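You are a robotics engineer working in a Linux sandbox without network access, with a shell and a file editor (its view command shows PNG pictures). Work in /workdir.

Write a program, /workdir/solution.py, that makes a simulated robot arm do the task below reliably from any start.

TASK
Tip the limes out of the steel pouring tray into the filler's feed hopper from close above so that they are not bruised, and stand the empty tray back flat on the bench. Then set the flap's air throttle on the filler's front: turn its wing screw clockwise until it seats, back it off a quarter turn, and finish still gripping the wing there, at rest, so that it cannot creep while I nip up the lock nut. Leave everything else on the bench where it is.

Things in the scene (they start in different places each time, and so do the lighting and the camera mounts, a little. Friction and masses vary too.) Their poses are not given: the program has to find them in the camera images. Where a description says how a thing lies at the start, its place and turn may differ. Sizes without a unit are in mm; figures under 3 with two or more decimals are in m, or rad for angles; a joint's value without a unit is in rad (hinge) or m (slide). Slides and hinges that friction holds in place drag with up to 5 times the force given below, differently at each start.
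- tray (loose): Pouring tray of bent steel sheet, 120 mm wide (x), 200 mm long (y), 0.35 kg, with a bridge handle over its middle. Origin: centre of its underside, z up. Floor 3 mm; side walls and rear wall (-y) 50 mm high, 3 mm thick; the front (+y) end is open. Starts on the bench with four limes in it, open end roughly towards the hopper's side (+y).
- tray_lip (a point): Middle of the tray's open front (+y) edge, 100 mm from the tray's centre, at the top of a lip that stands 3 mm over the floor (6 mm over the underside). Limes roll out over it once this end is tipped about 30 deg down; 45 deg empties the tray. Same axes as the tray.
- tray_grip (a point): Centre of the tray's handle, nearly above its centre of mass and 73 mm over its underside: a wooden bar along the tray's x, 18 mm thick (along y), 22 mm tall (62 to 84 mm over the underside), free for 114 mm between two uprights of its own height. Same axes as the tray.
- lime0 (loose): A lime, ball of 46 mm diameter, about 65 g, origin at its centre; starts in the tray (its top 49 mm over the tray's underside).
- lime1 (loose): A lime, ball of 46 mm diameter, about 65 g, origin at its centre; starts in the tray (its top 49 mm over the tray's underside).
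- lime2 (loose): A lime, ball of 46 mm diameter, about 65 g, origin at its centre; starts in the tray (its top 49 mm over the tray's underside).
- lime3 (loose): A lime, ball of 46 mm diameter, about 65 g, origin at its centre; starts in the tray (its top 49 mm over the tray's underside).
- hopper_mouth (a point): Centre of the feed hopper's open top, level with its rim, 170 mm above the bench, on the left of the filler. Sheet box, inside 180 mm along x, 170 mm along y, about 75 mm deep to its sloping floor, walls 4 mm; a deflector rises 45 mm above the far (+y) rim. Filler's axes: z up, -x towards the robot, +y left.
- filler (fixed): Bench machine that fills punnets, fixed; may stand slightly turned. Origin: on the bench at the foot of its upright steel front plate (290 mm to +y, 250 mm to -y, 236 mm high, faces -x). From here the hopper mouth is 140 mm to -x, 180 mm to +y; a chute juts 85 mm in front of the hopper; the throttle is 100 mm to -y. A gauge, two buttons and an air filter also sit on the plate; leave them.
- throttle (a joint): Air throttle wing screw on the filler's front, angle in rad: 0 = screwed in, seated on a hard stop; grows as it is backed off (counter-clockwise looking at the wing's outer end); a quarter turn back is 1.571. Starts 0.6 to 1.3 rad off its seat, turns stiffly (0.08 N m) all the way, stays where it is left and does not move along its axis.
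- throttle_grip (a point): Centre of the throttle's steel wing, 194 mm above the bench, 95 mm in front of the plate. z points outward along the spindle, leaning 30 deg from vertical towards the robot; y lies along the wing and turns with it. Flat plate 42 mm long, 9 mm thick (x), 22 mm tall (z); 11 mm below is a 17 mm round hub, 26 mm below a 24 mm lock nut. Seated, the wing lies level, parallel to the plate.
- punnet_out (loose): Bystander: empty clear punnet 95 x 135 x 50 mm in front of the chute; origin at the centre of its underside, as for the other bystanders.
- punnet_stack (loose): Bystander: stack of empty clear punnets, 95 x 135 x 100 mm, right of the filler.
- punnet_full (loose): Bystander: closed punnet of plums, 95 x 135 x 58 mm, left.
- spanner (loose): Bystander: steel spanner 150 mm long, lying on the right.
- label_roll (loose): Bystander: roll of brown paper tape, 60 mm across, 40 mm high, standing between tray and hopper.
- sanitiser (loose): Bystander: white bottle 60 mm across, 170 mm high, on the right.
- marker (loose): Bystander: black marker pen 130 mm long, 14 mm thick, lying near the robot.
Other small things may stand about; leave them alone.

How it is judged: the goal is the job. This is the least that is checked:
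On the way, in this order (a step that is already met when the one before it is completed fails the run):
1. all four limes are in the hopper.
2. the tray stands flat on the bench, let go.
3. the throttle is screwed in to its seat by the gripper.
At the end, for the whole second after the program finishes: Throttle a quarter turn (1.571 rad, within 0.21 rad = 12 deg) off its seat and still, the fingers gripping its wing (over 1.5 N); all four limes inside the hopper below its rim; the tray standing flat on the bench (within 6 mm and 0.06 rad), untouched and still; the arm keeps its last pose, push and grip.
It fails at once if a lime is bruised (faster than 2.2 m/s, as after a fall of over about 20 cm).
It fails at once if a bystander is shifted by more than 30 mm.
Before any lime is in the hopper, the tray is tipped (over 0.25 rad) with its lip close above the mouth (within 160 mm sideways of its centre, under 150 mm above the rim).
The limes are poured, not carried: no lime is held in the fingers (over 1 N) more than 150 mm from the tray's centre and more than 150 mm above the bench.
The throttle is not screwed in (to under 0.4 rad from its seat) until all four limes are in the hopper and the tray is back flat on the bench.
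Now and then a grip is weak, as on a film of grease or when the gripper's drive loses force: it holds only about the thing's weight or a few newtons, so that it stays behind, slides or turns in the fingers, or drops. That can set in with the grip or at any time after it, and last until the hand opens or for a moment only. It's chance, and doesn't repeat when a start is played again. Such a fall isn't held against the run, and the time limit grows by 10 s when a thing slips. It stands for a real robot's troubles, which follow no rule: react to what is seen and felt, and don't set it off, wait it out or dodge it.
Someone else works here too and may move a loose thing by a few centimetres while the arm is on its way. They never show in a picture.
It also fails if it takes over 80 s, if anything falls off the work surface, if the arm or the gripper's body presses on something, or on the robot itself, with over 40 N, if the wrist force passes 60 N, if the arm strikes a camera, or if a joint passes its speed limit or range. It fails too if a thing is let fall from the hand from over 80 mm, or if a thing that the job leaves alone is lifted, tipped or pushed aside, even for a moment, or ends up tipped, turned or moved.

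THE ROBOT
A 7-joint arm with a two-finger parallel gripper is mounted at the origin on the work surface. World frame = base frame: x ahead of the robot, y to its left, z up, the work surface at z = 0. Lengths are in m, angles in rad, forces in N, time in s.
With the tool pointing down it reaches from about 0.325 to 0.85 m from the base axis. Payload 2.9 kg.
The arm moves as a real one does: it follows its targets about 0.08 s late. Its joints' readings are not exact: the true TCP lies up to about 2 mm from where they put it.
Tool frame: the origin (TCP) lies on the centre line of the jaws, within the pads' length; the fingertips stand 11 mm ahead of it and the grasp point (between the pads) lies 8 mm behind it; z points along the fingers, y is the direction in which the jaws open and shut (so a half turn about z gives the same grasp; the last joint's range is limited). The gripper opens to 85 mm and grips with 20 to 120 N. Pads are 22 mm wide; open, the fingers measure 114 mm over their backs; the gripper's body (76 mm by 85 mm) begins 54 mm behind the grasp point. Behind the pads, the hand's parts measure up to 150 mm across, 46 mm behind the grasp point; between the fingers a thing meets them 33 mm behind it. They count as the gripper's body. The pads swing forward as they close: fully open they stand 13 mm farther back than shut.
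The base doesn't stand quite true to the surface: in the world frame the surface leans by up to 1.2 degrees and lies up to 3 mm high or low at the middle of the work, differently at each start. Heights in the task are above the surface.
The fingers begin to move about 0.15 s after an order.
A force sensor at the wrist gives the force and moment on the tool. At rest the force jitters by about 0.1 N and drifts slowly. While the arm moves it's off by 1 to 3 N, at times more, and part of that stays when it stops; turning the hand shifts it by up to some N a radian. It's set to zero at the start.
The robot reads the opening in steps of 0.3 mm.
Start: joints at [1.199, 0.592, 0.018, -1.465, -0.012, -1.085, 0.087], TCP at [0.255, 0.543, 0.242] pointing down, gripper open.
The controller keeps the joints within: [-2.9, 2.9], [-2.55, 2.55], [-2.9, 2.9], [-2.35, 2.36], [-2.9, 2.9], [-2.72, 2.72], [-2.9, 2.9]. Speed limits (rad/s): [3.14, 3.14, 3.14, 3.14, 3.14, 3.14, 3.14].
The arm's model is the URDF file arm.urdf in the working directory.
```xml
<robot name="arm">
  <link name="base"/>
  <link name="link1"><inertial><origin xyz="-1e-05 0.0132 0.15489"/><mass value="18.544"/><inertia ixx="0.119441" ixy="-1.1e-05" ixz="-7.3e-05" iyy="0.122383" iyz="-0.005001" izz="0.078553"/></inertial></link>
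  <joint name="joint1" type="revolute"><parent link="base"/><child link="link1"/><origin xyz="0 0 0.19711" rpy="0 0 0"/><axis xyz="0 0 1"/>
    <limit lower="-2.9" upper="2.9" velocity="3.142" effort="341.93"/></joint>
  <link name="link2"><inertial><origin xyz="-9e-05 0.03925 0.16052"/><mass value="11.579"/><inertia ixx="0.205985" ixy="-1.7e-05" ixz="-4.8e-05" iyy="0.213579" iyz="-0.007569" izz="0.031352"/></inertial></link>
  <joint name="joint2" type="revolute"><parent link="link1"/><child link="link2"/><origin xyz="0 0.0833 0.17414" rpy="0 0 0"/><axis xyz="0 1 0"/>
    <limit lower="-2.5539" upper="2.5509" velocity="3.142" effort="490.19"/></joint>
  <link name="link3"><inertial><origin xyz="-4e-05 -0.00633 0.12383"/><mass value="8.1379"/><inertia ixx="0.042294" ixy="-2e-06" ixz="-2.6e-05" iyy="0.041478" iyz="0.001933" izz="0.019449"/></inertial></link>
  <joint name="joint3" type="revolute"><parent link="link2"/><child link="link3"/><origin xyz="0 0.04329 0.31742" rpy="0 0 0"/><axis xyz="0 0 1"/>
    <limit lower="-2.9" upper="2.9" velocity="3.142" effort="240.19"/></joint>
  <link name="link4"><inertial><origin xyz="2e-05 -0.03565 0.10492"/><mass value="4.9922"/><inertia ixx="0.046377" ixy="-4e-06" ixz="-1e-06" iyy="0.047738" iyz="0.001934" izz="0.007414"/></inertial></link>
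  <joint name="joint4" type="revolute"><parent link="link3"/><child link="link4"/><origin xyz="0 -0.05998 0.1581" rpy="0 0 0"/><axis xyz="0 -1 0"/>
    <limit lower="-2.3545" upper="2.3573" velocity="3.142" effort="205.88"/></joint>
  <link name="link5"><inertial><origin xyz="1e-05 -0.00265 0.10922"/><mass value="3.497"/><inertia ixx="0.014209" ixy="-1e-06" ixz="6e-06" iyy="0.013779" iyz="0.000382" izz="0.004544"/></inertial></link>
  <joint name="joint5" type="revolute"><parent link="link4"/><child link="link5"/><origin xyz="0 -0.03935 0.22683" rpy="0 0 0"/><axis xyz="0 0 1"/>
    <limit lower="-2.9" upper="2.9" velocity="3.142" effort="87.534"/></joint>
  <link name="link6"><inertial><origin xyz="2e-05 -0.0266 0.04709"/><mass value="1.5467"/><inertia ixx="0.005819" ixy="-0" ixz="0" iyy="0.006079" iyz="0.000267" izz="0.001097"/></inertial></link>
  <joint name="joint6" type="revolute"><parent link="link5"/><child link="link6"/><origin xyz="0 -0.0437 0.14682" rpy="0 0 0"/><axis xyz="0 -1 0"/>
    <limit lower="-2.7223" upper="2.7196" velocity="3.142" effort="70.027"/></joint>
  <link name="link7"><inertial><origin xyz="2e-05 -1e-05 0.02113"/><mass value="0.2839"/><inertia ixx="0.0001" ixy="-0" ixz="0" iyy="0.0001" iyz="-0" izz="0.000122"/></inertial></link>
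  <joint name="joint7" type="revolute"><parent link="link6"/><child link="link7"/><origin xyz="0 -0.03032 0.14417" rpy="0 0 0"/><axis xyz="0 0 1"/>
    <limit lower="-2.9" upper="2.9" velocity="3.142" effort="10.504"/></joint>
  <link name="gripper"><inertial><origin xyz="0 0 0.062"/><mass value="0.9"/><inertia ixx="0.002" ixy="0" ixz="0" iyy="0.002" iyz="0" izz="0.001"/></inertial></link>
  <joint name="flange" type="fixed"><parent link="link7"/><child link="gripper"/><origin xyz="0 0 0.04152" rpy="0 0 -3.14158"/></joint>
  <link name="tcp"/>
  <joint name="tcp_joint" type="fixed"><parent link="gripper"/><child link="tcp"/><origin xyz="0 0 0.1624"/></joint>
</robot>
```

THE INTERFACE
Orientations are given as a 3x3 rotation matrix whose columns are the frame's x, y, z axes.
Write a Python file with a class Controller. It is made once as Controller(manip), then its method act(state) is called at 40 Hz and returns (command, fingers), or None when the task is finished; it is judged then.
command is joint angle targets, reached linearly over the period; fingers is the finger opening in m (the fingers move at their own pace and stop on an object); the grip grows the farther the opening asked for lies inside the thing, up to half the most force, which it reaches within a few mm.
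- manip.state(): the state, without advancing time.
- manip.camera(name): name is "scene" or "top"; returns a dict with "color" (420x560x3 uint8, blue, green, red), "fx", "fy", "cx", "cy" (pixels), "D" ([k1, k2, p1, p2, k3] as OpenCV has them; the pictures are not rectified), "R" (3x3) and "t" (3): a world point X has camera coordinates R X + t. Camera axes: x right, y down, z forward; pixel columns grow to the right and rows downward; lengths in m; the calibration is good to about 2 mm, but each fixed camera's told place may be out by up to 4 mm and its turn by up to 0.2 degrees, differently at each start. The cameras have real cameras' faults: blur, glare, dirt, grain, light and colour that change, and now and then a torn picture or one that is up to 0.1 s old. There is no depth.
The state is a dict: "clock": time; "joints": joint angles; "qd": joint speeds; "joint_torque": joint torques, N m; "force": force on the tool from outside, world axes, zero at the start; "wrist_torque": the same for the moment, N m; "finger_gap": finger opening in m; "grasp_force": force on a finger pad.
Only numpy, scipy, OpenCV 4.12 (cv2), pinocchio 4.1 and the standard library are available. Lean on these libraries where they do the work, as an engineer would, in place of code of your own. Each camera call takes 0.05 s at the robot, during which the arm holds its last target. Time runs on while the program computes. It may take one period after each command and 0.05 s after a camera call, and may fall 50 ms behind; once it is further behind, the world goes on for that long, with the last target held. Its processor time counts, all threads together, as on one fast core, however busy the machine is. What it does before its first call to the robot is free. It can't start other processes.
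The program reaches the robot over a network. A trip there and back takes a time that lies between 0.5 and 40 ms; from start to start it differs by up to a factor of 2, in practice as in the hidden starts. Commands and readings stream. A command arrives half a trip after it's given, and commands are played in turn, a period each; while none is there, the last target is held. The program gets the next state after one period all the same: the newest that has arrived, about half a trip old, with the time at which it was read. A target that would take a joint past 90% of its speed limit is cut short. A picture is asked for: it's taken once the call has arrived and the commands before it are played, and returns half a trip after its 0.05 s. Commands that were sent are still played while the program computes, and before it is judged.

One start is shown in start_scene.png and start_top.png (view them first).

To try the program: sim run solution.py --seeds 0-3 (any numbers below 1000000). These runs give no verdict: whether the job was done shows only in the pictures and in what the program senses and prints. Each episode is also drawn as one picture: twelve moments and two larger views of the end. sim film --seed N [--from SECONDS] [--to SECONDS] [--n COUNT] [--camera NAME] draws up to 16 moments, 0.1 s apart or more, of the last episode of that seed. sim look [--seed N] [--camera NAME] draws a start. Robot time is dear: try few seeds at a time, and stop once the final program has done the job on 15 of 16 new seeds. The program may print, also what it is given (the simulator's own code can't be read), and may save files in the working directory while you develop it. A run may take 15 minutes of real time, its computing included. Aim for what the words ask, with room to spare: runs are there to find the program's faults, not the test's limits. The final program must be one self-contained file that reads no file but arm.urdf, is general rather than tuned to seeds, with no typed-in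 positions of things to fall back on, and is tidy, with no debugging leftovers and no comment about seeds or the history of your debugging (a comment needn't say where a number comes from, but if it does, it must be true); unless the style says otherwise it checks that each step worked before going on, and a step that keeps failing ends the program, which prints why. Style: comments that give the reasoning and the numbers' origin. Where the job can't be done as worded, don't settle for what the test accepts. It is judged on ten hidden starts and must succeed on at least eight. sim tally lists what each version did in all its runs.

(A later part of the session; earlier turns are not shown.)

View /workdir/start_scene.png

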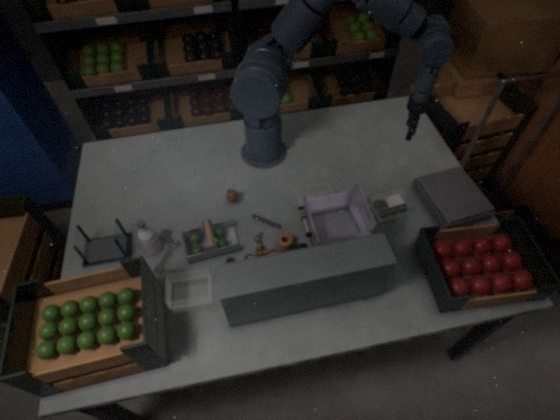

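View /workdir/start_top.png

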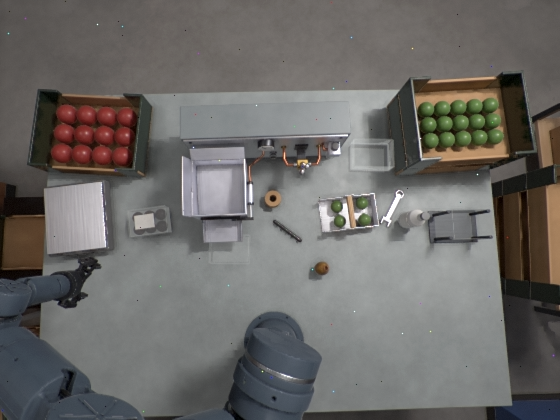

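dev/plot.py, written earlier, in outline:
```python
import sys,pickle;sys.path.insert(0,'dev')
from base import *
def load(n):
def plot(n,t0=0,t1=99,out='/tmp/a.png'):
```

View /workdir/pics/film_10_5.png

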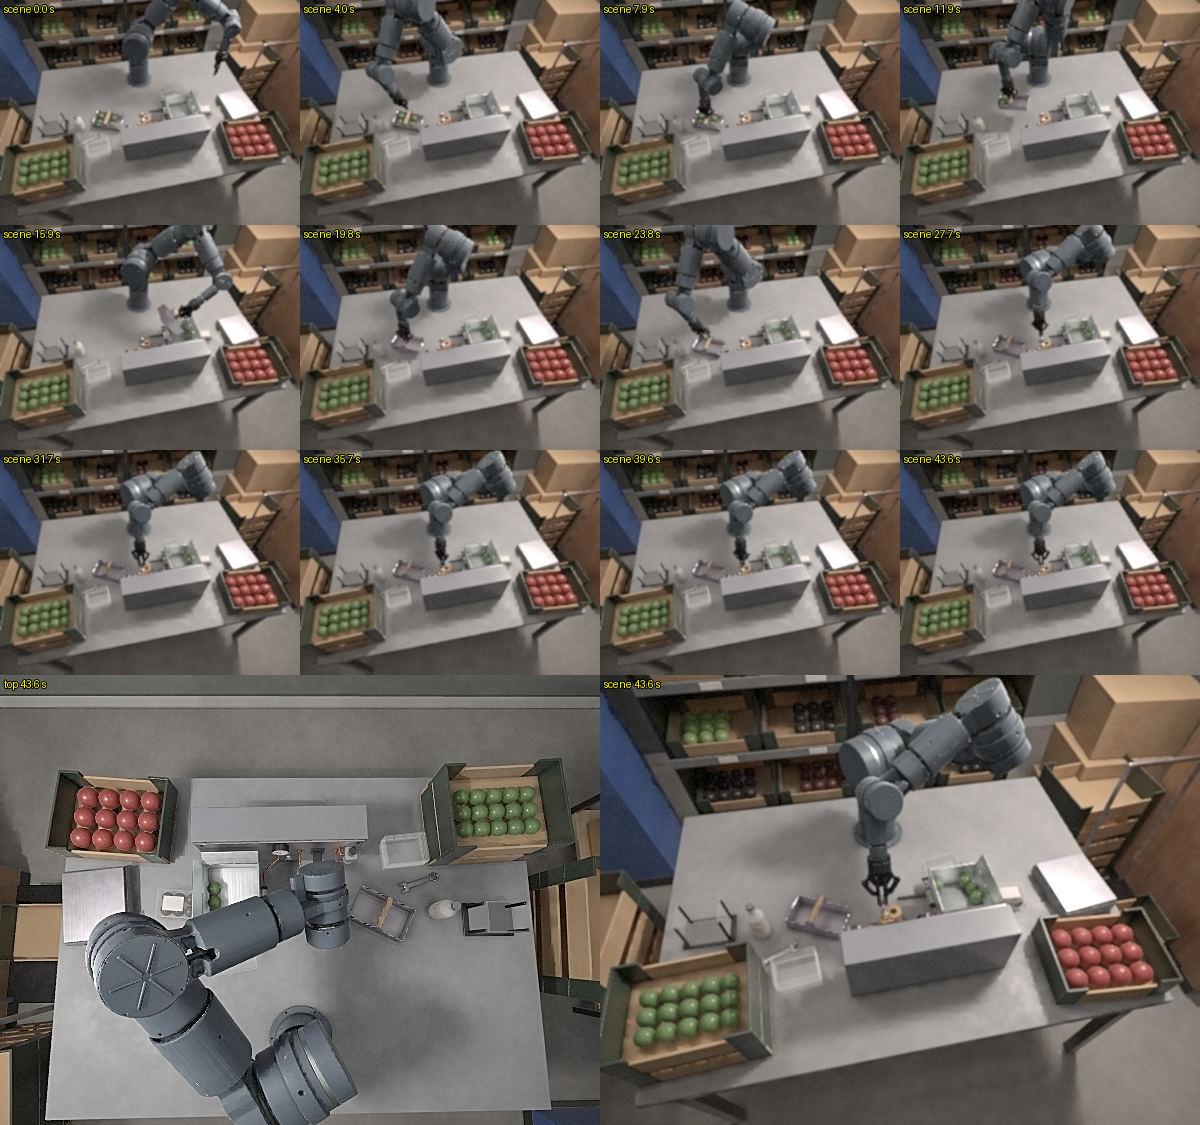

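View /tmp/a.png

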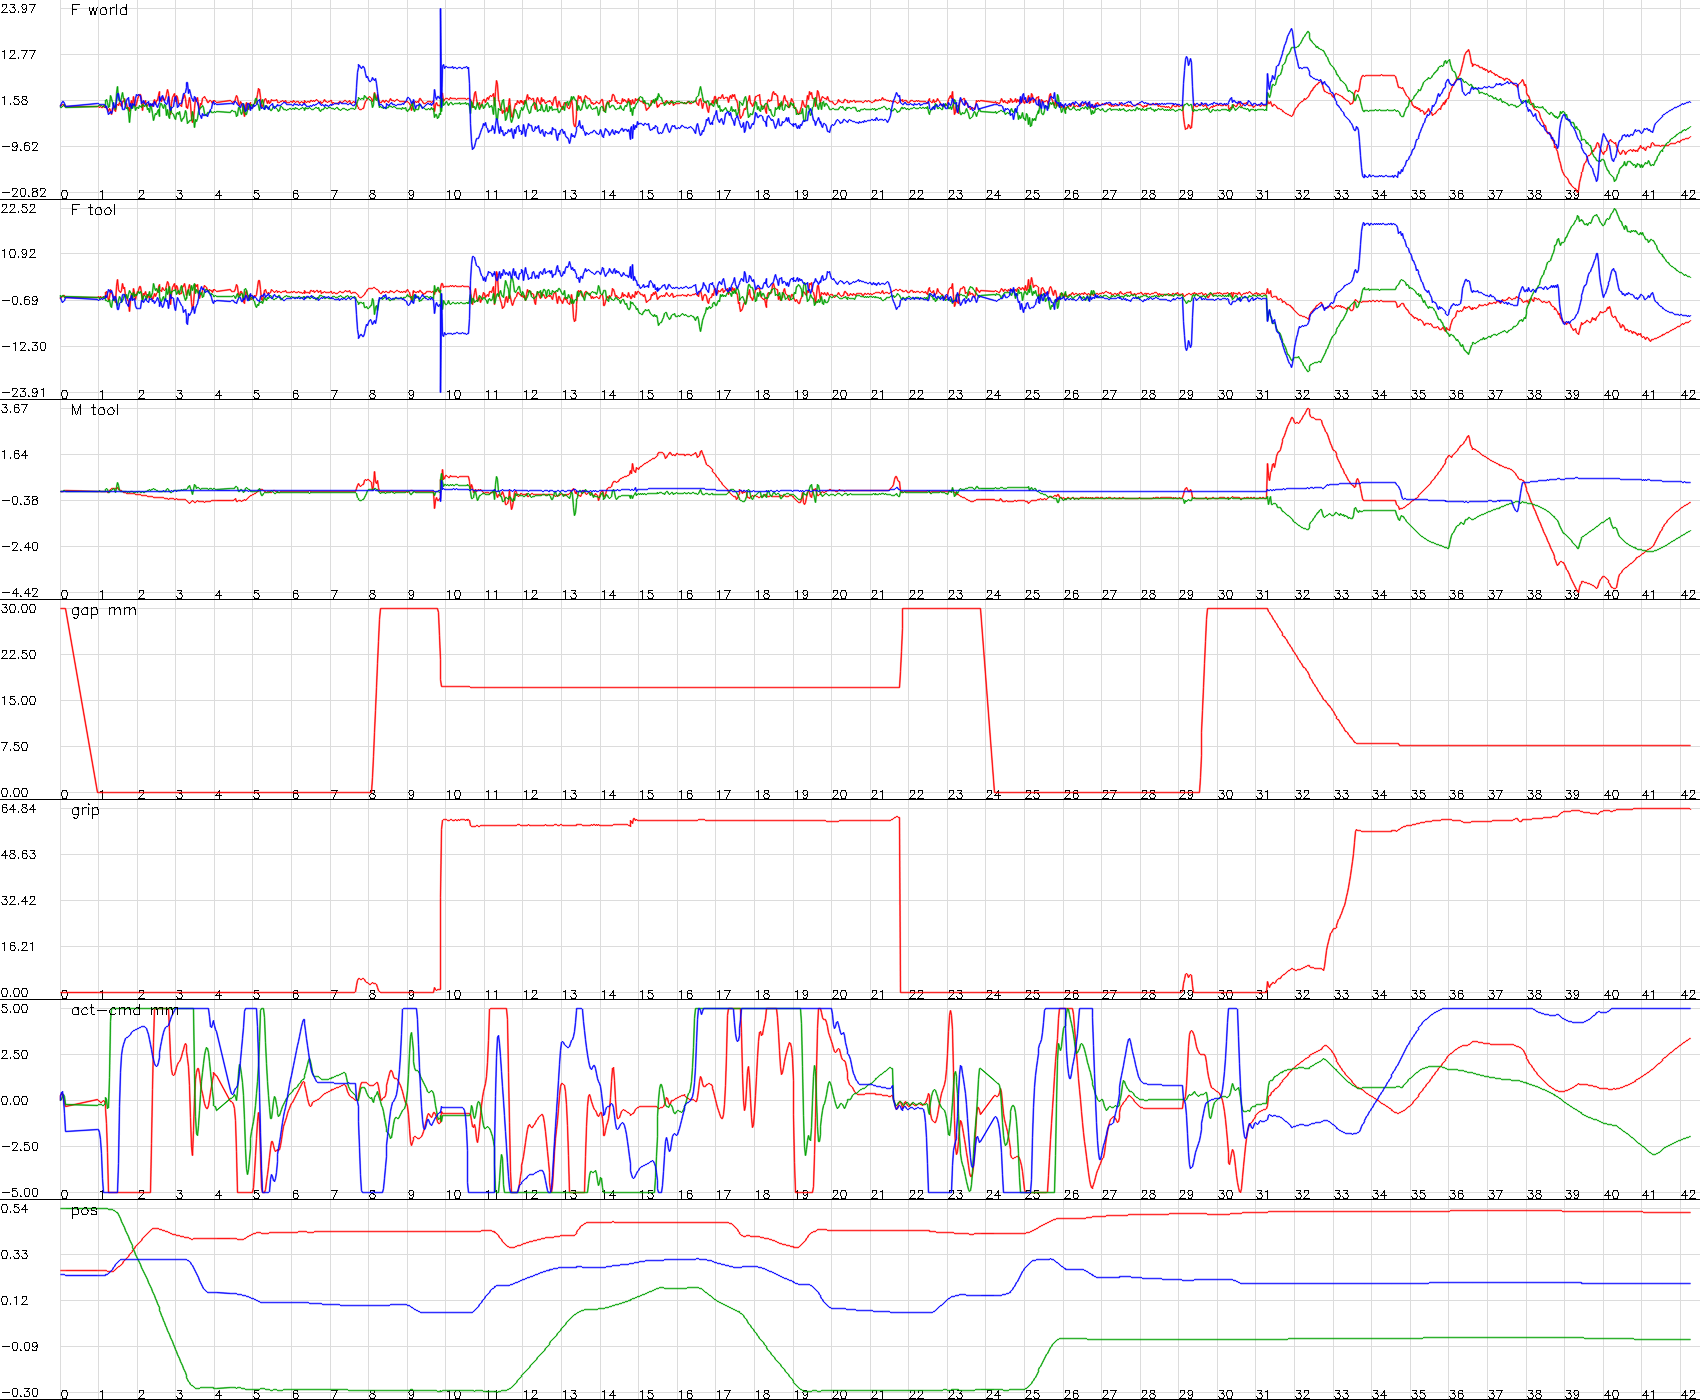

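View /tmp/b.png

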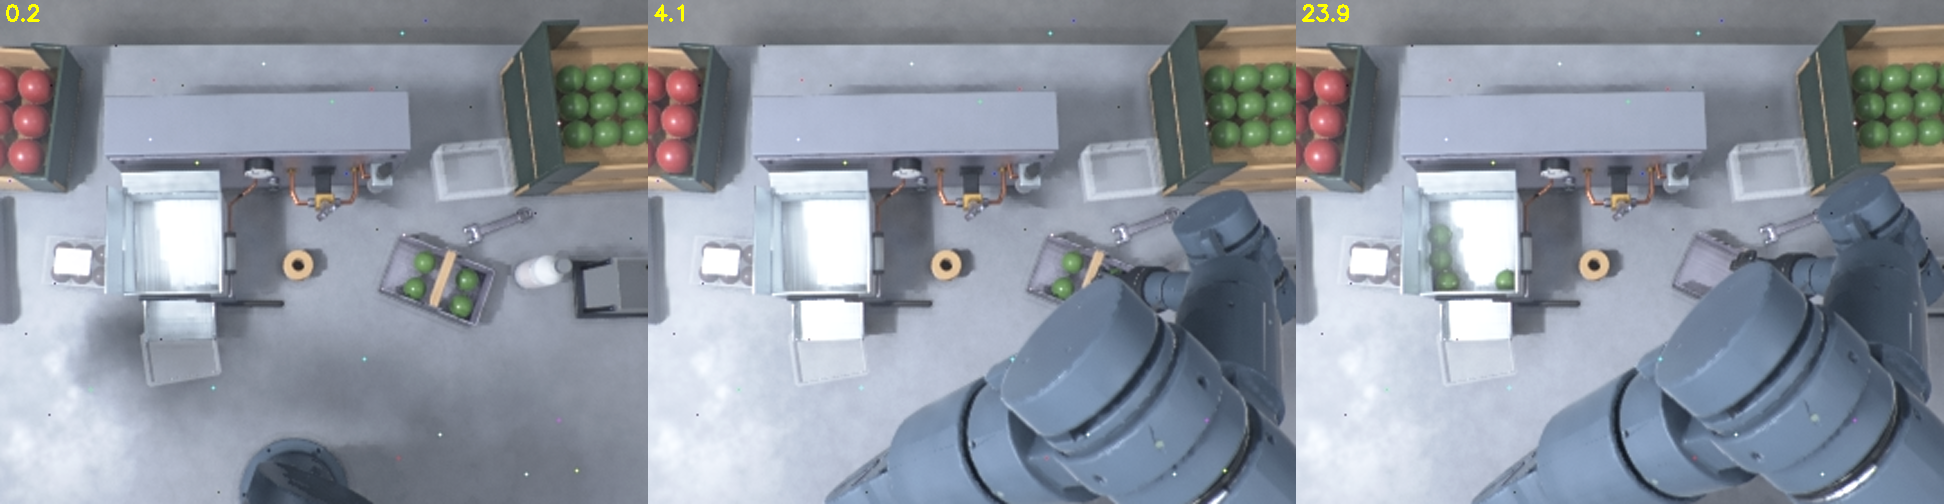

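```bash
cd /workdir; cat > dev/a1.py <<'E'
from plot import *
np.set_printoptions(precision=1,suppress=True,linewidth=200)
for n,f,t0 in(('logs/226168_8674.pkl',planar(.6181,.0368,-.002),26.5),('logs/226168_8676.pkl',planar(.7016,.1098,-.022),24.5)):
    L,D=load(n);w=f@WING
    for i in range(0,len(D['clock']),12):
        if D['clock'][i]>t0:
            a=inv(w)@D['A'][i];c=inv(w)@D['C'][i]
            print('%.1f'%D['clock'][i],a[:3,3]*1e3,c[:3,3]*1e3,'%.3f %.3f'%(yaw_of(a)+np.pi/2,yaw_of(c)+np.pi/2),(D['joints'][i]-D['qc'][i])*1e3,D['force'][i]@w[:3,:3],'%.2f'%(D['wrist_torque'][i]@w[:3,2]),'%.1f'%(D['finger_gap'][i]*1e3))
L,D=load('logs/226168_8674.pkl');t=D['clock'];W,H=1700,190;ims=[]
for j in range(7):
    im=np.full((H,W,3),255,np.uint8);qc=np.interp(t-.12,t,D['qc'][:,j]);e=D['joints'][:,j]-qc;v=np.gradient(qc)/DT
    cv2.line(im,(0,95),(W,95),(200,)*3)
    for s,c in((e*6000,(0,0,255)),(np.tanh(v*100)*30,(255,0,0)),((D['joint_torque'][:,j]-np.median(D['joint_torque'][:,j]))/D['joint_torque'][:,j].std()*30,(0,180,0))): cv2.polylines(im,[np.c_[t*40,95-s].astype(np.int32)],False,c)
    im[-1]=0;ims.append(im)
cv2.imwrite('/tmp/a.png',np.vstack(ims))
E
PYTHONPATH=dev python3 dev/a1.py
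```

View /tmp/a.png

```text
Traceback (most recent call last):
  File "/workdir/dev/a1.py", line 1, in <module>
    from plot import *
  File "/workdir/dev/plot.py", line 2, in <module>
    from base import *
  File "/workdir/dev/base.py", line 7, in <module>
    import cv2
ModuleNotFoundError: No module named 'cv2'
```

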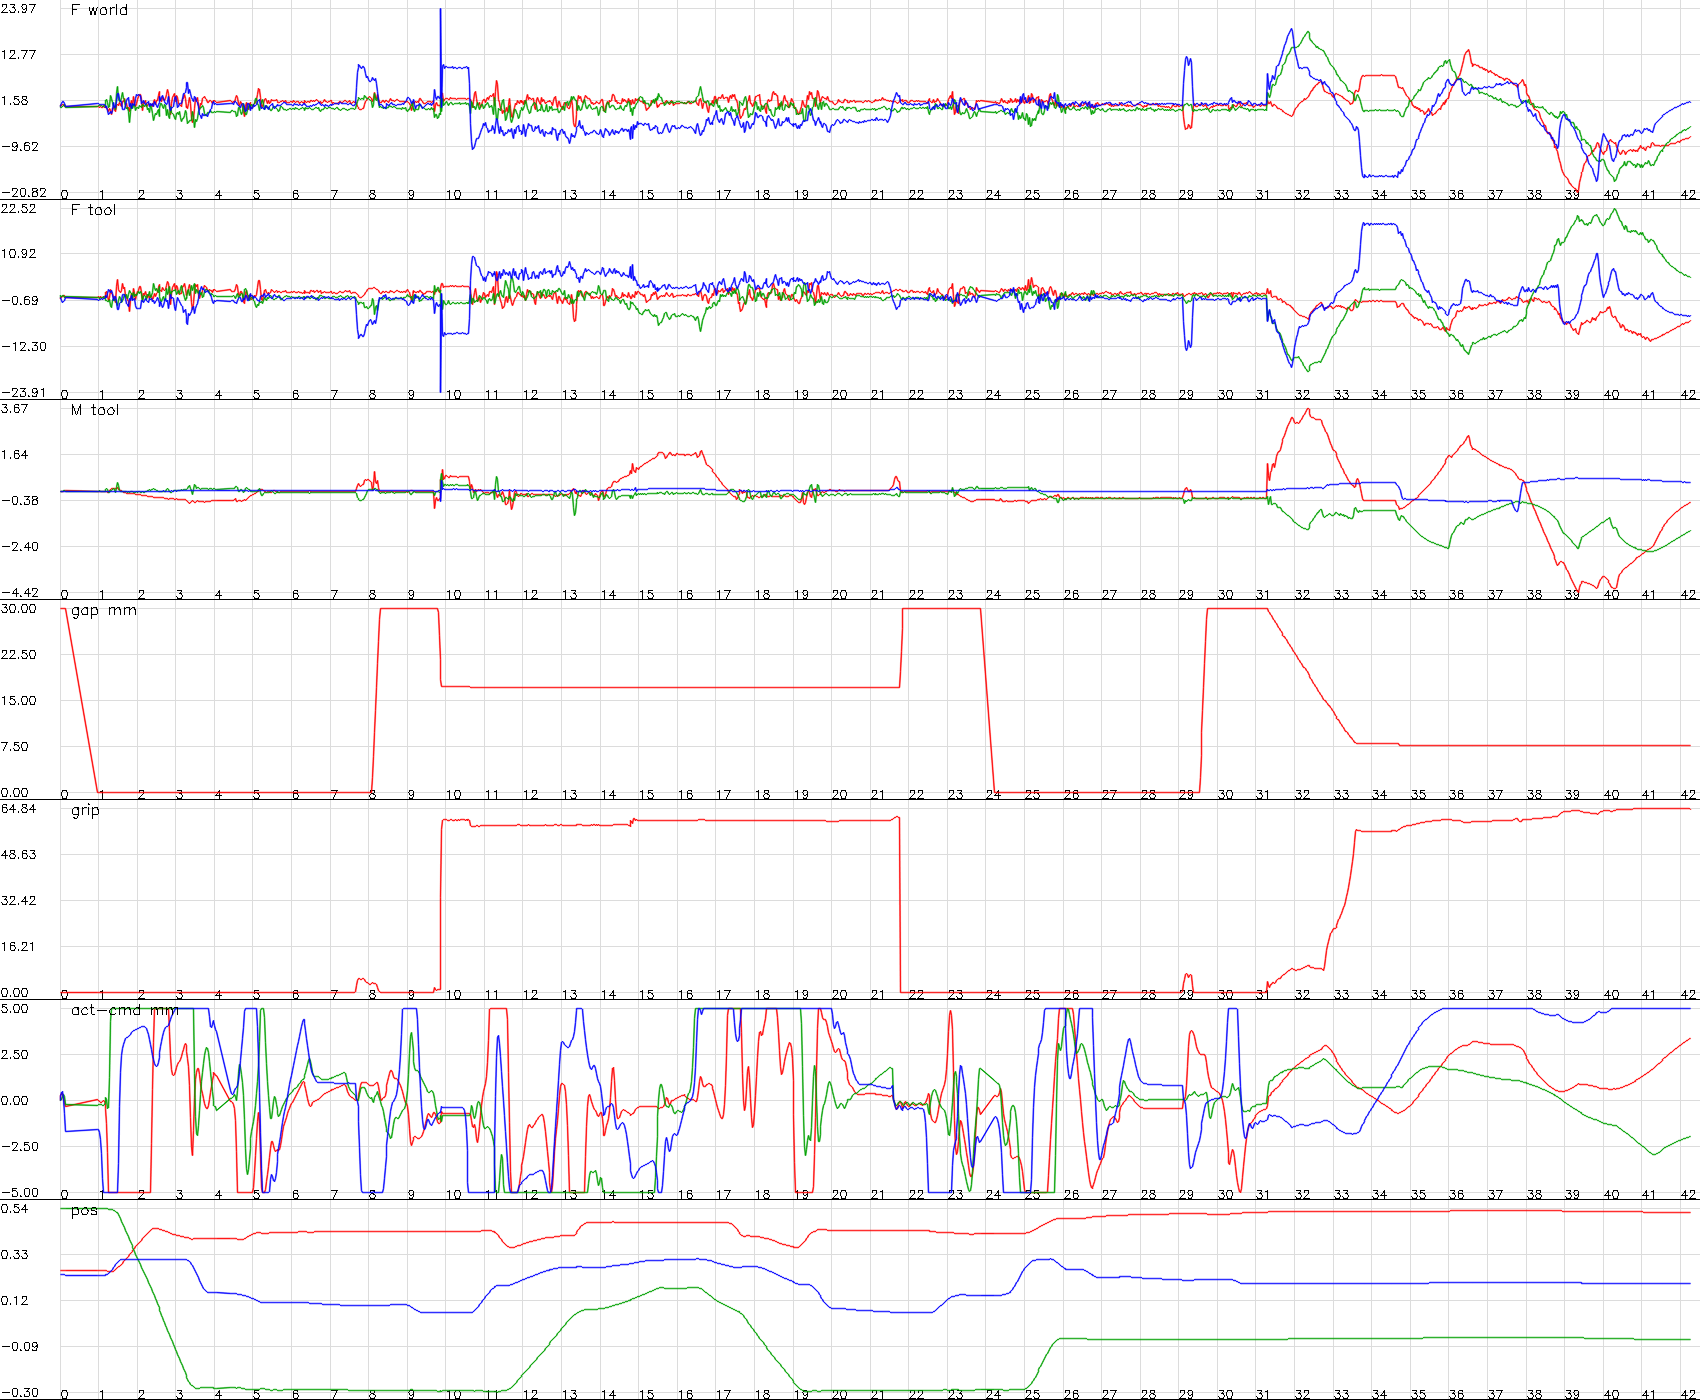

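```bash
cd /workdir; python3 dev/a1.py
```

View /tmp/a.png

```text
26.7 [ 0.9  1.6 54.2] [ 0.  -0.1 43.9] 0.950 0.950 [ 13.4 -32.3   1.4  -2.9 -32.7  12.9  21.4] [ 0.7 -0.2  1.1] -0.00 0.0
27.0 [-4.6 -0.2 33.9] [ 0.  -0.1 35. ] 0.947 0.950 [-0.3  3.   1.8 -5.3 -1.1  0.2  0.8] [ 0.5 -0.9  0.1] -0.01 0.0
27.3 [-1.5 -0.5 34.4] [ 0.  -0.1 35. ] 0.950 0.950 [-0.3  2.6 -0.1 -1.1 -0.1  0.  -0. ] [ 0.4 -0.7  0.3] -0.00 0.0
27.6 [ 0.8  0.9 33.9] [ 0.  -0.1 32.3] 0.951 0.950 [ 2.3 -5.5 -0.  -0.5 -2.9  0.6  1.8] [ 0.6 -0.5  0.3] -0.00 0.0
27.9 [ 0.9  0.1 31. ] [ 0.  -0.1 29.3] 0.950 0.950 [ 1.  -5.4 -0.1 -0.3 -3.   1.2  1.8] [ 0.4 -0.9  0.1] 0.01 0.0
28.2 [ 0.1 -0.1 27.2] [ 0.  -0.1 26.3] 0.950 0.950 [ 1.  -2.8 -0.  -0.3 -3.   1.2  1.7] [ 0.4 -0.4  0.5] -0.00 0.0
28.5 [ 0.  -0.1 24.2] [ 0.  -0.1 23.3] 0.950 0.950 [ 1.  -2.7  0.  -0.3 -3.   1.2  1.7] [ 0.3 -0.5  0.4] -0.00 0.0
28.8 [ 0.  -0.1 21.2] [ 0.  -0.1 20.3] 0.950 0.950 [ 1.  -2.7  0.  -0.3 -2.9  1.2  1.6] [-0.1 -0.9  1. ] -0.00 0.0
29.1 [ 0.  -0.1 18.2] [ 0.  -0.1 17.3] 0.950 0.950 [ 0.9 -2.6  0.1 -0.3 -2.9  1.2  1.5] [ 0.3 -1.   0.2] 0.00 0.0
29.4 [-0.   0.1 18. ] [-1.4 -0.4 22.7] 0.951 0.950 [-4.3 13.2  0.1  5.7 11.4 -6.7 -3.3] [ 0.4 -1.2  0.3] -0.00 0.0
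29.7 [ 0.5 -0.  21.1] [-1.4 -0.4 22.7] 0.952 0.950 [-4.3  4.4  0.   5.6  2.7 -6.7 -1.3] [ 0.5 -0.6  0.5] -0.00 20.9
30.0 [-1.  -0.4 22.5] [-1.4 -0.4 22.7] 0.950 0.950 [-1.4  0.4  0.   1.   0.7 -1.7 -0.4] [ 0.6 -0.9  0.5] -0.00 39.9
30.3 [-1.2 -0.2 22.6] [-1.4 -0.4 16.6] 0.950 0.950 [  5.8 -17.3   0.   -2.  -18.5   7.1   9.9] [ 0.7 -0.8  0.5] -0.01 39.9
30.6 [-4.7  0.1  5.9] [-1.4 -0.4  1.7] 0.949 0.950 [  7.5 -11.3   0.5  -8.2 -11.8   8.9   5.7] [1.5 0.  0.2] -0.01 39.9
30.9 [-3.2 -0.8  0. ] [-1.4 -0.3  0.7] 0.950 0.950 [ 0.5  2.4  0.3 -1.5 -0.6  1.4  0.2] [ 0.6 -0.7  0.3] -0.00 39.9
31.2 [-2.5 -0.5 -0. ] [-1.4 -0.3  0.7] 0.951 0.950 [ 0.1  2.3  0.3 -0.3 -0.1  0.4  0.1] [ 0.6 -0.7  0.3] 0.00 39.9
31.5 [-1.2  1.1 -0.1] [-1.3 -0.2  0.9] 0.951 0.950 [-0.1  2.4  0.3  1.   2.  -3.3 -0.8] [3.8 5.  5.5] -0.05 27.9
31.8 [-0.5  2.  -0.1] [-1.   0.4  1.5] 0.952 0.950 [-1.9  4.   0.2  1.7  4.9 -6.8 -3.5] [ 6.1 11.  14.1] -0.11 25.1
32.1 [0.3 3.  0.2] [-0.7  1.3  2.4] 0.949 0.950 [ -5.1   4.6   1.    1.9   8.5 -10.2  -4.7] [ 5.4 14.6  9.5] -0.11 21.9
32.4 [1.  4.  0.5] [-0.3  2.3  2.8] 0.945 0.950 [ -7.9   4.5   1.5   2.   11.  -13.1  -4.5] [ 6.8 17.7  5.8] -0.14 19.1
32.7 [1.8 5.4 0.6] [0.1 3.3 3. ] 0.943 0.950 [ -7.7   4.5   1.3   1.8  12.9 -13.8  -4.1] [ 8.5 14.   2.5] -0.16 15.9
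33.0 [2.  5.9 0.7] [0.4 4.  3.1] 0.941 0.950 [ -8.2   4.9   1.1   1.7  13.  -14.1  -2.5] [3.7 9.7 1.7] -0.29 13.3
33.3 [1.  5.8 0.8] [0.5 4.5 3.1] 0.941 0.950 [ -8.7   5.1   1.1   1.1  10.4 -13.9  -1.7] [ 1.   5.9 -2.4] -0.33 10.4
33.6 [0.2 5.5 0.8] [0.4 4.8 2.8] 0.942 0.950 [ -8.    4.6   1.    1.2   6.7 -12.1  -0.6] [ 0.3  1.4 -7. ] -0.36 8.1
33.9 [0.2 5.6 0.9] [0.3 4.9 1.9] 0.948 0.950 [-2.7  1.1  1.8  0.9  1.4 -3.5  0.8] [ -2.   -1.1 -18.6] -0.37 7.8
34.2 [0.2 5.6 0.9] [0.2 4.9 0.8] 0.948 0.950 [-1.7 -2.1  1.8  0.7 -2.2 -2.1  2.9] [ -2.   -1.  -18.5] -0.37 7.8
34.5 [0.2 5.6 0.9] [ 0.   4.9 -0.3] 0.948 0.950 [-0.7 -5.2  1.8  0.6 -5.7 -0.7  4.9] [ -2.   -1.  -18.6] -0.38 7.8
34.8 [0.4 5.5 0.9] [-0.2  4.8 -1.4] 0.906 0.860 [  0.3  -8.2   1.6   0.3  -7.9   0.9 -42.9] [ -4.   -2.4 -15.5] 0.21 7.6
35.1 [1.2 6.2 0.9] [-0.5  4.9 -2.2] 0.789 0.740 [  1.2 -10.7   1.5   0.6  -8.2   0.7 -45.3] [-4.9  2.  -9.2] 0.35 7.6
35.4 [2.  6.9 0.9] [-0.7  5.2 -2.5] 0.670 0.620 [  1.  -12.    1.4   1.4  -7.4  -0.2 -46. ] [-3.7  6.1 -2.3] 0.38 7.6
35.7 [2.9 7.5 0.9] [-0.9  5.7 -2.5] 0.550 0.500 [ -0.1 -12.3   1.3   2.5  -5.9  -1.6 -46.7] [-0.4  8.8  1.9] 0.41 7.6
36.0 [3.8 8.  0.9] [-0.8  6.3 -2.3] 0.428 0.380 [ -2.  -12.    1.2   3.3  -3.8  -3.5 -47.6] [ 4.9 11.   4.8] 0.45 7.6
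36.3 [4.7 8.5 0.9] [-0.4  6.9 -2.2] 0.308 0.260 [ -1.7 -11.5   0.7   3.4  -1.7  -3.1 -48. ] [9.8 6.9 1.9] 0.46 7.6
36.6 [5.8 8.8 0.9] [ 0.3  7.3 -2.4] 0.187 0.147 [ -1.7 -11.6  -0.    3.1  -0.3  -3.3 -41.8] [11.5  5.3 -1.2] 0.46 7.6
36.9 [6.5 9.  0.9] [ 1.   7.6 -2.5] 0.122 0.102 [ -2.  -11.7  -0.3   2.7   0.5  -3.5 -23.4] [10.3  3.4 -0.9] 0.43 7.6
37.2 [6.9 9.  0.9] [ 1.5  7.8 -2.5] 0.076 0.057 [ -2.2 -11.6  -0.4   2.3   1.3  -3.6 -23.1] [9.3 2.1 0.2] 0.43 7.6
37.5 [7.4 9.1 0.9] [ 2.   8.  -2.4] 0.030 0.012 [ -2.4 -11.3  -0.6   1.9   2.3  -3.8 -23. ] [8.7 1.  1.4] 0.41 7.6
37.8 [7.7 9.1 0.9] [ 2.5  8.  -2.3] -0.005 0.023 [ -2.5 -10.8  -0.7   1.5   3.1  -4.   22.3] [ 6.8 -0.1  2.2] 0.88 7.6
38.1 [7.1 9.  0.9] [ 2.7  8.1 -2.4] 0.103 0.158 [ -2.8 -10.7  -0.9  -0.    3.2  -4.5  47.5] [ 1.7  1.8 -2.4] -0.40 7.6
38.4 [6.  8.9 0.9] [ 2.6  8.2 -2.6] 0.237 0.293 [ -2.9 -10.8  -0.7  -0.9   1.4  -4.4  48.6] [-4.5 -0.2 -2.4] -0.46 7.6
38.7 [5.  8.5 0.9] [ 2.1  8.2 -2.7] 0.373 0.428 [ -2.9 -11.1  -0.6  -0.7  -1.2  -3.8  49.7] [-11.   -1.7  -2.5] -0.49 7.6
39.0 [3.8 8.  0.9] [ 1.2  8.1 -2.7] 0.511 0.563 [ -2.6 -10.   -1.1   0.7  -4.1  -3.5  50.2] [-15.   -1.4   6.5] -0.52 7.6
39.3 [2.9 7.4 0.9] [ 0.1  7.9 -2.4] 0.648 0.698 [-2.6 -9.  -1.   2.7 -6.6 -2.4 51.1] [-20.3  -5.4   4.7] -0.58 7.6
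39.6 [1.8 6.7 0.9] [-1.1  7.6 -2.4] 0.786 0.833 [-1.6 -9.2 -1.   3.5 -8.6  0.1 51.3] [-17.4  -9.1  -3.6] -0.57 7.6
39.9 [0.8 5.8 0.9] [-2.1  6.9 -2.9] 0.924 0.968 [  0.5 -10.4  -1.2   4.  -12.    3.4  51.7] [-15.7 -13.4  -9. ] -0.58 7.6
40.2 [-0.   4.8  0.8] [-3.   6.1 -3.1] 1.063 1.103 [  3.   -9.8  -2.    4.7 -14.2   6.2  51.4] [-11.8 -16.3  -4.1] -0.57 7.6
40.5 [-0.6  3.6  0.8] [-3.8  5.2 -3.4] 1.199 1.238 [  4.4  -9.7  -3.    4.5 -13.7   7.8  51.3] [-14.  -15.   -1.4] -0.56 7.6
40.8 [-1.1  2.3  0.8] [-4.6  4.4 -3.4] 1.334 1.373 [  4.3  -9.9  -3.1   4.6 -13.3   9.3  51. ] [-12.2 -14.3  -0.5] -0.54 7.6
41.1 [-1.4  1.   0.7] [-5.4  3.6 -3.4] 1.470 1.508 [  4.4 -10.   -3.1   5.  -12.8  11.   50.8] [-11.7 -14.2   0.5] -0.52 7.6
41.4 [-1.5 -0.1  0.7] [-6.1  2.8 -3.4] 1.579 1.575 [  4.4 -10.1  -3.2   5.5 -12.1  12.3   9.1] [-10.2 -13.2   1.4] -0.51 7.6
41.7 [-1.6 -0.3  0.7] [-6.7  2.2 -3.3] 1.582 1.575 [  4.8 -10.1  -3.    6.  -11.1  12.2   5.7] [-8.9 -8.8  3.6] -0.46 7.6
42.0 [-1.6 -0.4  0.7] [-7.2  1.8 -3.1] 1.583 1.575 [  5.2  -9.8  -2.9   6.6 -10.2  12.2   5.3] [-7.4 -6.3  4.5] -0.44 7.6
24.8 [-2.5 -0.5 32.9] [ 0. -0. 35.] 0.950 0.950 [-0.7  4.5  1.8 -0.7 -1.1  0.2  1. ] [ 0.4 -2.2  0. ] 0.08 0.0
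25.1 [-1.4 -1.1 33.8] [ 0. -0. 35.] 0.951 0.950 [-0.7  3.9 -0.5 -0.4 -0.1 -0.1 -0.1] [ 1.3 -1.8  0.2] 0.08 0.0
25.4 [ 0.1  0.  33.5] [ 0.  -0.  32.5] 0.951 0.950 [ 1.9 -2.  -0.5 -0.8 -2.4  1.6  1.4] [ 1.1 -2.3  0. ] 0.08 0.0
25.7 [ 2.4  0.6 32.9] [ 0.  -0.  29.5] 0.948 0.950 [ 1.3 -8.9 -0.6 -0.5 -2.6  0.5  1.4] [ 1.1 -2.   0.3] 0.08 0.0
26.0 [ 0.3  0.2 27.9] [ 0.  -0.  26.5] 0.950 0.950 [ 0.9 -3.1 -0.4 -0.5 -2.6 -0.5  1.4] [ 1.2 -2.2  0.5] 0.09 0.0
26.3 [ 0.3 -0.4 24.6] [ 0.  -0.  23.5] 0.950 0.950 [ 0.9 -2.3 -0.4 -0.5 -2.6  1.3  1.3] [ 1.2 -2.1  0.3] 0.09 0.0
26.6 [ 0.1 -0.1 21.6] [ 0.  -0.  20.5] 0.950 0.950 [ 0.9 -2.2 -0.4 -0.5 -2.6  0.3  1.3] [ 1.2 -2.3  0.2] 0.08 0.0
26.9 [ 0.3 -0.4 19.5] [-0.2 -0.2 22. ] 0.950 0.950 [-3.1  6.7 -1.   2.8  6.9 -2.8 -2.9] [ 1.6 -1.8  7.5] 0.09 -0.0
27.2 [-0.4 -1.3 20.8] [-0.7  0.1 24.6] 0.951 0.950 [-6.1  9.5 -0.4  5.3  5.2 -4.  -2.3] [ 1.  -2.2  0.3] 0.09 0.0
27.5 [-0.   0.7 24.1] [-0.7  0.1 24.6] 0.951 0.950 [-1.8  1.1 -0.5  2.5  1.3 -4.  -0.6] [ 0.8 -2.3  0.3] 0.08 39.9
27.8 [-1.   1.2 24.6] [-0.7  0.1 23.9] 0.950 0.950 [ 0.6 -1.3 -0.4  0.1 -1.3 -3.6  0.7] [ 0.9 -2.2  0.1] 0.08 39.9
28.1 [ 0.3  3.2 20.3] [-0.7  0.1  9.6] 0.950 0.950 [ 13.  -25.4  -0.6  -8.7 -18.9   5.2   8.9] [ 1.7 -0.2  1.1] 0.10 39.9
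28.4 [-0.7 -1.9  2.4] [-0.7  0.1  2.6] 0.951 0.950 [ 2.   1.3 -0.3 -1.3 -1.2  7.7  1.3] [ 4.3 -0.2  3.6] 0.03 39.9
28.7 [-1.  -1.4  2.3] [-0.7  0.1  2.6] 0.950 0.950 [-0.2  1.5 -0.5 -0.5 -0.4  2.6  0.3] [ 4.2 -2.6 -0. ] 0.01 39.9
29.0 [0.7 2.6 2.5] [-0.6  0.3  2.8] 0.951 0.950 [ 0.9  0.7 -0.9  2.3  3.6 -3.5 -0.5] [ 7.9  6.3 11.3] -0.05 29.5
29.3 [0.4 2.9 2.1] [-0.5  0.9  3.4] 0.951 0.950 [-1.4  2.6 -0.4  2.6  5.7 -5.4 -3.3] [ 6.1  8.5 12.3] -0.02 26.4
29.6 [0.1 3.2 2.1] [-0.5  1.6  4.1] 0.950 0.950 [-3.7  3.9 -0.2  2.6  8.1 -7.3 -4.9] [ 4.1 10.7 12. ] 0.00 23.5
29.9 [-0.   3.4  2. ] [-0.5  2.4  4.8] 0.947 0.950 [-6.1  5.5  0.1  3.  10.4 -8.8 -5.1] [ 3.8 11.6 11.5] 0.02 20.4
30.2 [0.3 4.3 2.1] [-0.5  3.4  5.5] 0.946 0.950 [-7.4  7.  -0.2  3.6 13.2 -9.8 -5.3] [ 5.7 11.7 12.4] 0.02 17.5
30.5 [0.9 5.4 2.2] [-0.2  4.2  6.2] 0.945 0.950 [-7.4  8.2 -0.4  4.2 15.3 -9.8 -5.5] [12.1 10.9  8.8] 0.02 14.4
30.8 [1.8 6.6 2.4] [0.4 4.9 6.2] 0.945 0.950 [ -7.5   7.3   0.3   4.5  15.4 -10.   -5.3] [12.5  9.6 -1.7] 0.03 11.5
31.1 [2.5 7.7 2.4] [0.9 5.7 6.2] 0.945 0.950 [ -7.5   7.    0.2   4.7  15.8 -10.5  -5.3] [13.2  9.9 -1.1] 0.02 8.6
31.4 [2.5 7.7 2.5] [1.4 6.4 6.1] 0.944 0.950 [ -7.8   6.9   0.    4.   14.8 -10.5  -5.3] [12.3  7.5 -1.1] 0.04 7.6
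31.7 [2.6 7.8 2.5] [1.9 6.9 6. ] 0.944 0.950 [ -8.2   6.7   0.    3.4  13.9 -10.5  -5.2] [11.2  5.7 -2.9] 0.05 7.6
32.0 [2.6 7.8 2.5] [2.3 7.3 5.8] 0.944 0.950 [ -8.4   6.2   0.1   2.9  13.1 -10.5  -5.2] [ 9.9  4.1 -3.7] 0.07 7.6
32.3 [2.6 7.8 2.5] [2.6 7.7 5.5] 0.942 0.920 [ -8.6   5.8   0.1   2.3  12.3 -10.5 -33.5] [ 8.5  2.7 -4. ] 0.19 7.6
32.6 [3.2 8.5 2.5] [2.9 8.  5.3] 0.835 0.800 [ -8.4   5.2   0.    2.5  12.3 -10.9 -46.6] [ 8.4  3.9 -3.1] 0.35 7.6
32.9 [3.8 9.2 2.5] [3.2 8.5 5.1] 0.715 0.680 [ -8.4   4.6  -0.    2.8  12.6 -11.1 -46.8] [ 9.5  4.8 -2.5] 0.37 7.6
33.2 [4.6 9.8 2.5] [3.5 8.9 5. ] 0.595 0.560 [ -8.3   4.2  -0.1   3.1  12.9 -11.1 -46.9] [10.2  4.  -1.9] 0.37 7.6
33.5 [ 5.4 10.3  2.5] [3.9 9.3 4.9] 0.475 0.440 [ -8.3   3.8  -0.2   3.5  13.2 -11.  -47. ] [11.5  3.9 -2.6] 0.38 7.6
33.8 [ 6.3 10.7  2.5] [4.4 9.6 4.7] 0.355 0.320 [ -8.4   3.4  -0.3   3.7  13.5 -10.9 -47.2] [12.8  3.8 -2.8] 0.39 7.6
34.1 [ 7.2 11.   2.5] [ 5.  10.   4.5] 0.235 0.200 [ -8.5   2.9  -0.4   3.9  13.7 -10.7 -47.2] [13.4  2.4 -3.3] 0.39 7.6
34.4 [ 8.  11.2  2.5] [ 5.5 10.3  4.3] 0.135 0.124 [ -8.5   2.4  -0.5   4.   13.6 -10.4 -23.6] [13.8  2.2 -3.3] 0.38 7.6
34.7 [ 8.4 11.3  2.5] [ 6.1 10.5  4.1] 0.089 0.079 [ -8.6   2.   -0.5   3.6  13.1 -10.4 -22.6] [12.8  1.8 -3.2] 0.37 7.6
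35.0 [ 8.8 11.3  2.5] [ 6.5 10.7  3.9] 0.044 0.034 [ -8.6   1.6  -0.5   3.3  12.7 -10.3 -22.4] [12.   1.  -3.2] 0.37 7.6
35.3 [ 9.2 11.4  2.5] [ 7.  10.9  3.7] -0.001 -0.011 [ -8.6   1.2  -0.5   3.   12.3 -10.1 -22.3] [11.2 -0.1 -3.1] 0.37 7.6
35.6 [ 9.4 11.4  2.5] [ 7.4 11.1  3.5] -0.027 0.015 [ -8.4   0.7  -0.5   2.7  11.2 -10.1  30.2] [ 9.6 -0.9 -3.7] 0.79 7.6
35.9 [ 8.6 11.3  2.5] [ 7.6 11.2  3.3] 0.092 0.150 [ -8.5   0.5  -0.3   1.2  10.9 -10.9  44.6] [ 5.  -0.2 -0.8] -0.06 7.6
36.2 [ 7.7 11.2  2.5] [ 7.5 11.3  3.3] 0.227 0.285 [ -8.9   0.6  -0.1   0.8   9.1 -11.8  45. ] [ 1.2 -0.1  0.7] -0.09 7.6
36.5 [ 6.8 10.9  2.5] [ 7.1 11.4  3.4] 0.362 0.420 [ -9.5   1.    0.    0.9   7.7 -12.6  45.8] [-4.8 -1.2  2.3] -0.12 7.6
36.8 [ 5.9 10.5  2.5] [ 6.4 11.5  3.6] 0.498 0.555 [-10.4   1.6   0.1   1.9   5.8 -13.4  46.5] [-10.2  -3.    4.2] -0.16 7.6
37.1 [ 5.1 10.   2.5] [ 5.4 11.4  3.9] 0.635 0.690 [-11.    2.4   0.    3.7   3.3 -13.4  47.4] [-15.1  -7.8   3.5] -0.20 7.6
37.4 [4.1 9.3 2.5] [ 4.3 11.   3.9] 0.772 0.825 [-10.8   2.6   0.    4.7   1.  -12.5  47.5] [-12.3  -8.8  -2.5] -0.19 7.6
37.7 [3.3 8.5 2.6] [ 3.4 10.5  3.7] 0.909 0.960 [-10.4   2.2   0.    5.2  -1.5 -11.4  47.5] [ -9.8 -10.7  -5.9] -0.19 7.6
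38.0 [2.6 7.6 2.6] [ 2.7 10.   3.2] 1.047 1.095 [-9.4  1.2  0.   5.4 -4.7 -9.8 47.7] [ -7.8 -13.3 -10.1] -0.19 7.6
38.3 [2.1 6.7 2.6] [2.  9.2 2.4] 1.184 1.230 [-8.  -0.3 -0.2  5.  -7.3 -7.8 48.1] [ -7.2 -17.5 -13.3] -0.21 7.6
38.6 [1.8 5.8 2.6] [1.3 8.2 1.6] 1.319 1.365 [-5.8 -2.  -0.5  4.1 -8.8 -5.3 48.8] [ -7.7 -22.2 -15.2] -0.27 7.6
38.9 [1.5 4.7 2.5] [0.6 6.9 1. ] 1.457 1.500 [-3.5 -1.9 -1.8  3.9 -9.3 -3.5 48.6] [ -5.8 -22.9  -2. ] -0.28 7.6
39.2 [1.4 3.7 2.5] [0.  5.8 1. ] 1.575 1.579 [-3.6 -1.9 -1.8  4.4 -8.5 -3.1  8.7] [ -5.6 -20.4   2.1] -0.24 7.6
39.5 [1.4 3.5 2.5] [-0.5  4.9  1.2] 1.581 1.579 [-3.  -1.5 -1.8  5.3 -7.3 -3.1  3.5] [ -4.5 -16.5   5.3] -0.24 7.6
39.8 [1.3 3.4 2.5] [-1.   4.1  1.6] 1.582 1.579 [-2.5 -0.8 -1.8  6.1 -6.  -3.1  3. ] [ -3.1 -13.7   6.8] -0.21 7.6
40.1 [1.3 3.4 2.5] [-1.3  3.6  2. ] 1.583 1.579 [-2.2  0.  -1.7  6.8 -4.9 -3.1  2.5] [ -1.1 -11.8   7.5] -0.20 7.6
```

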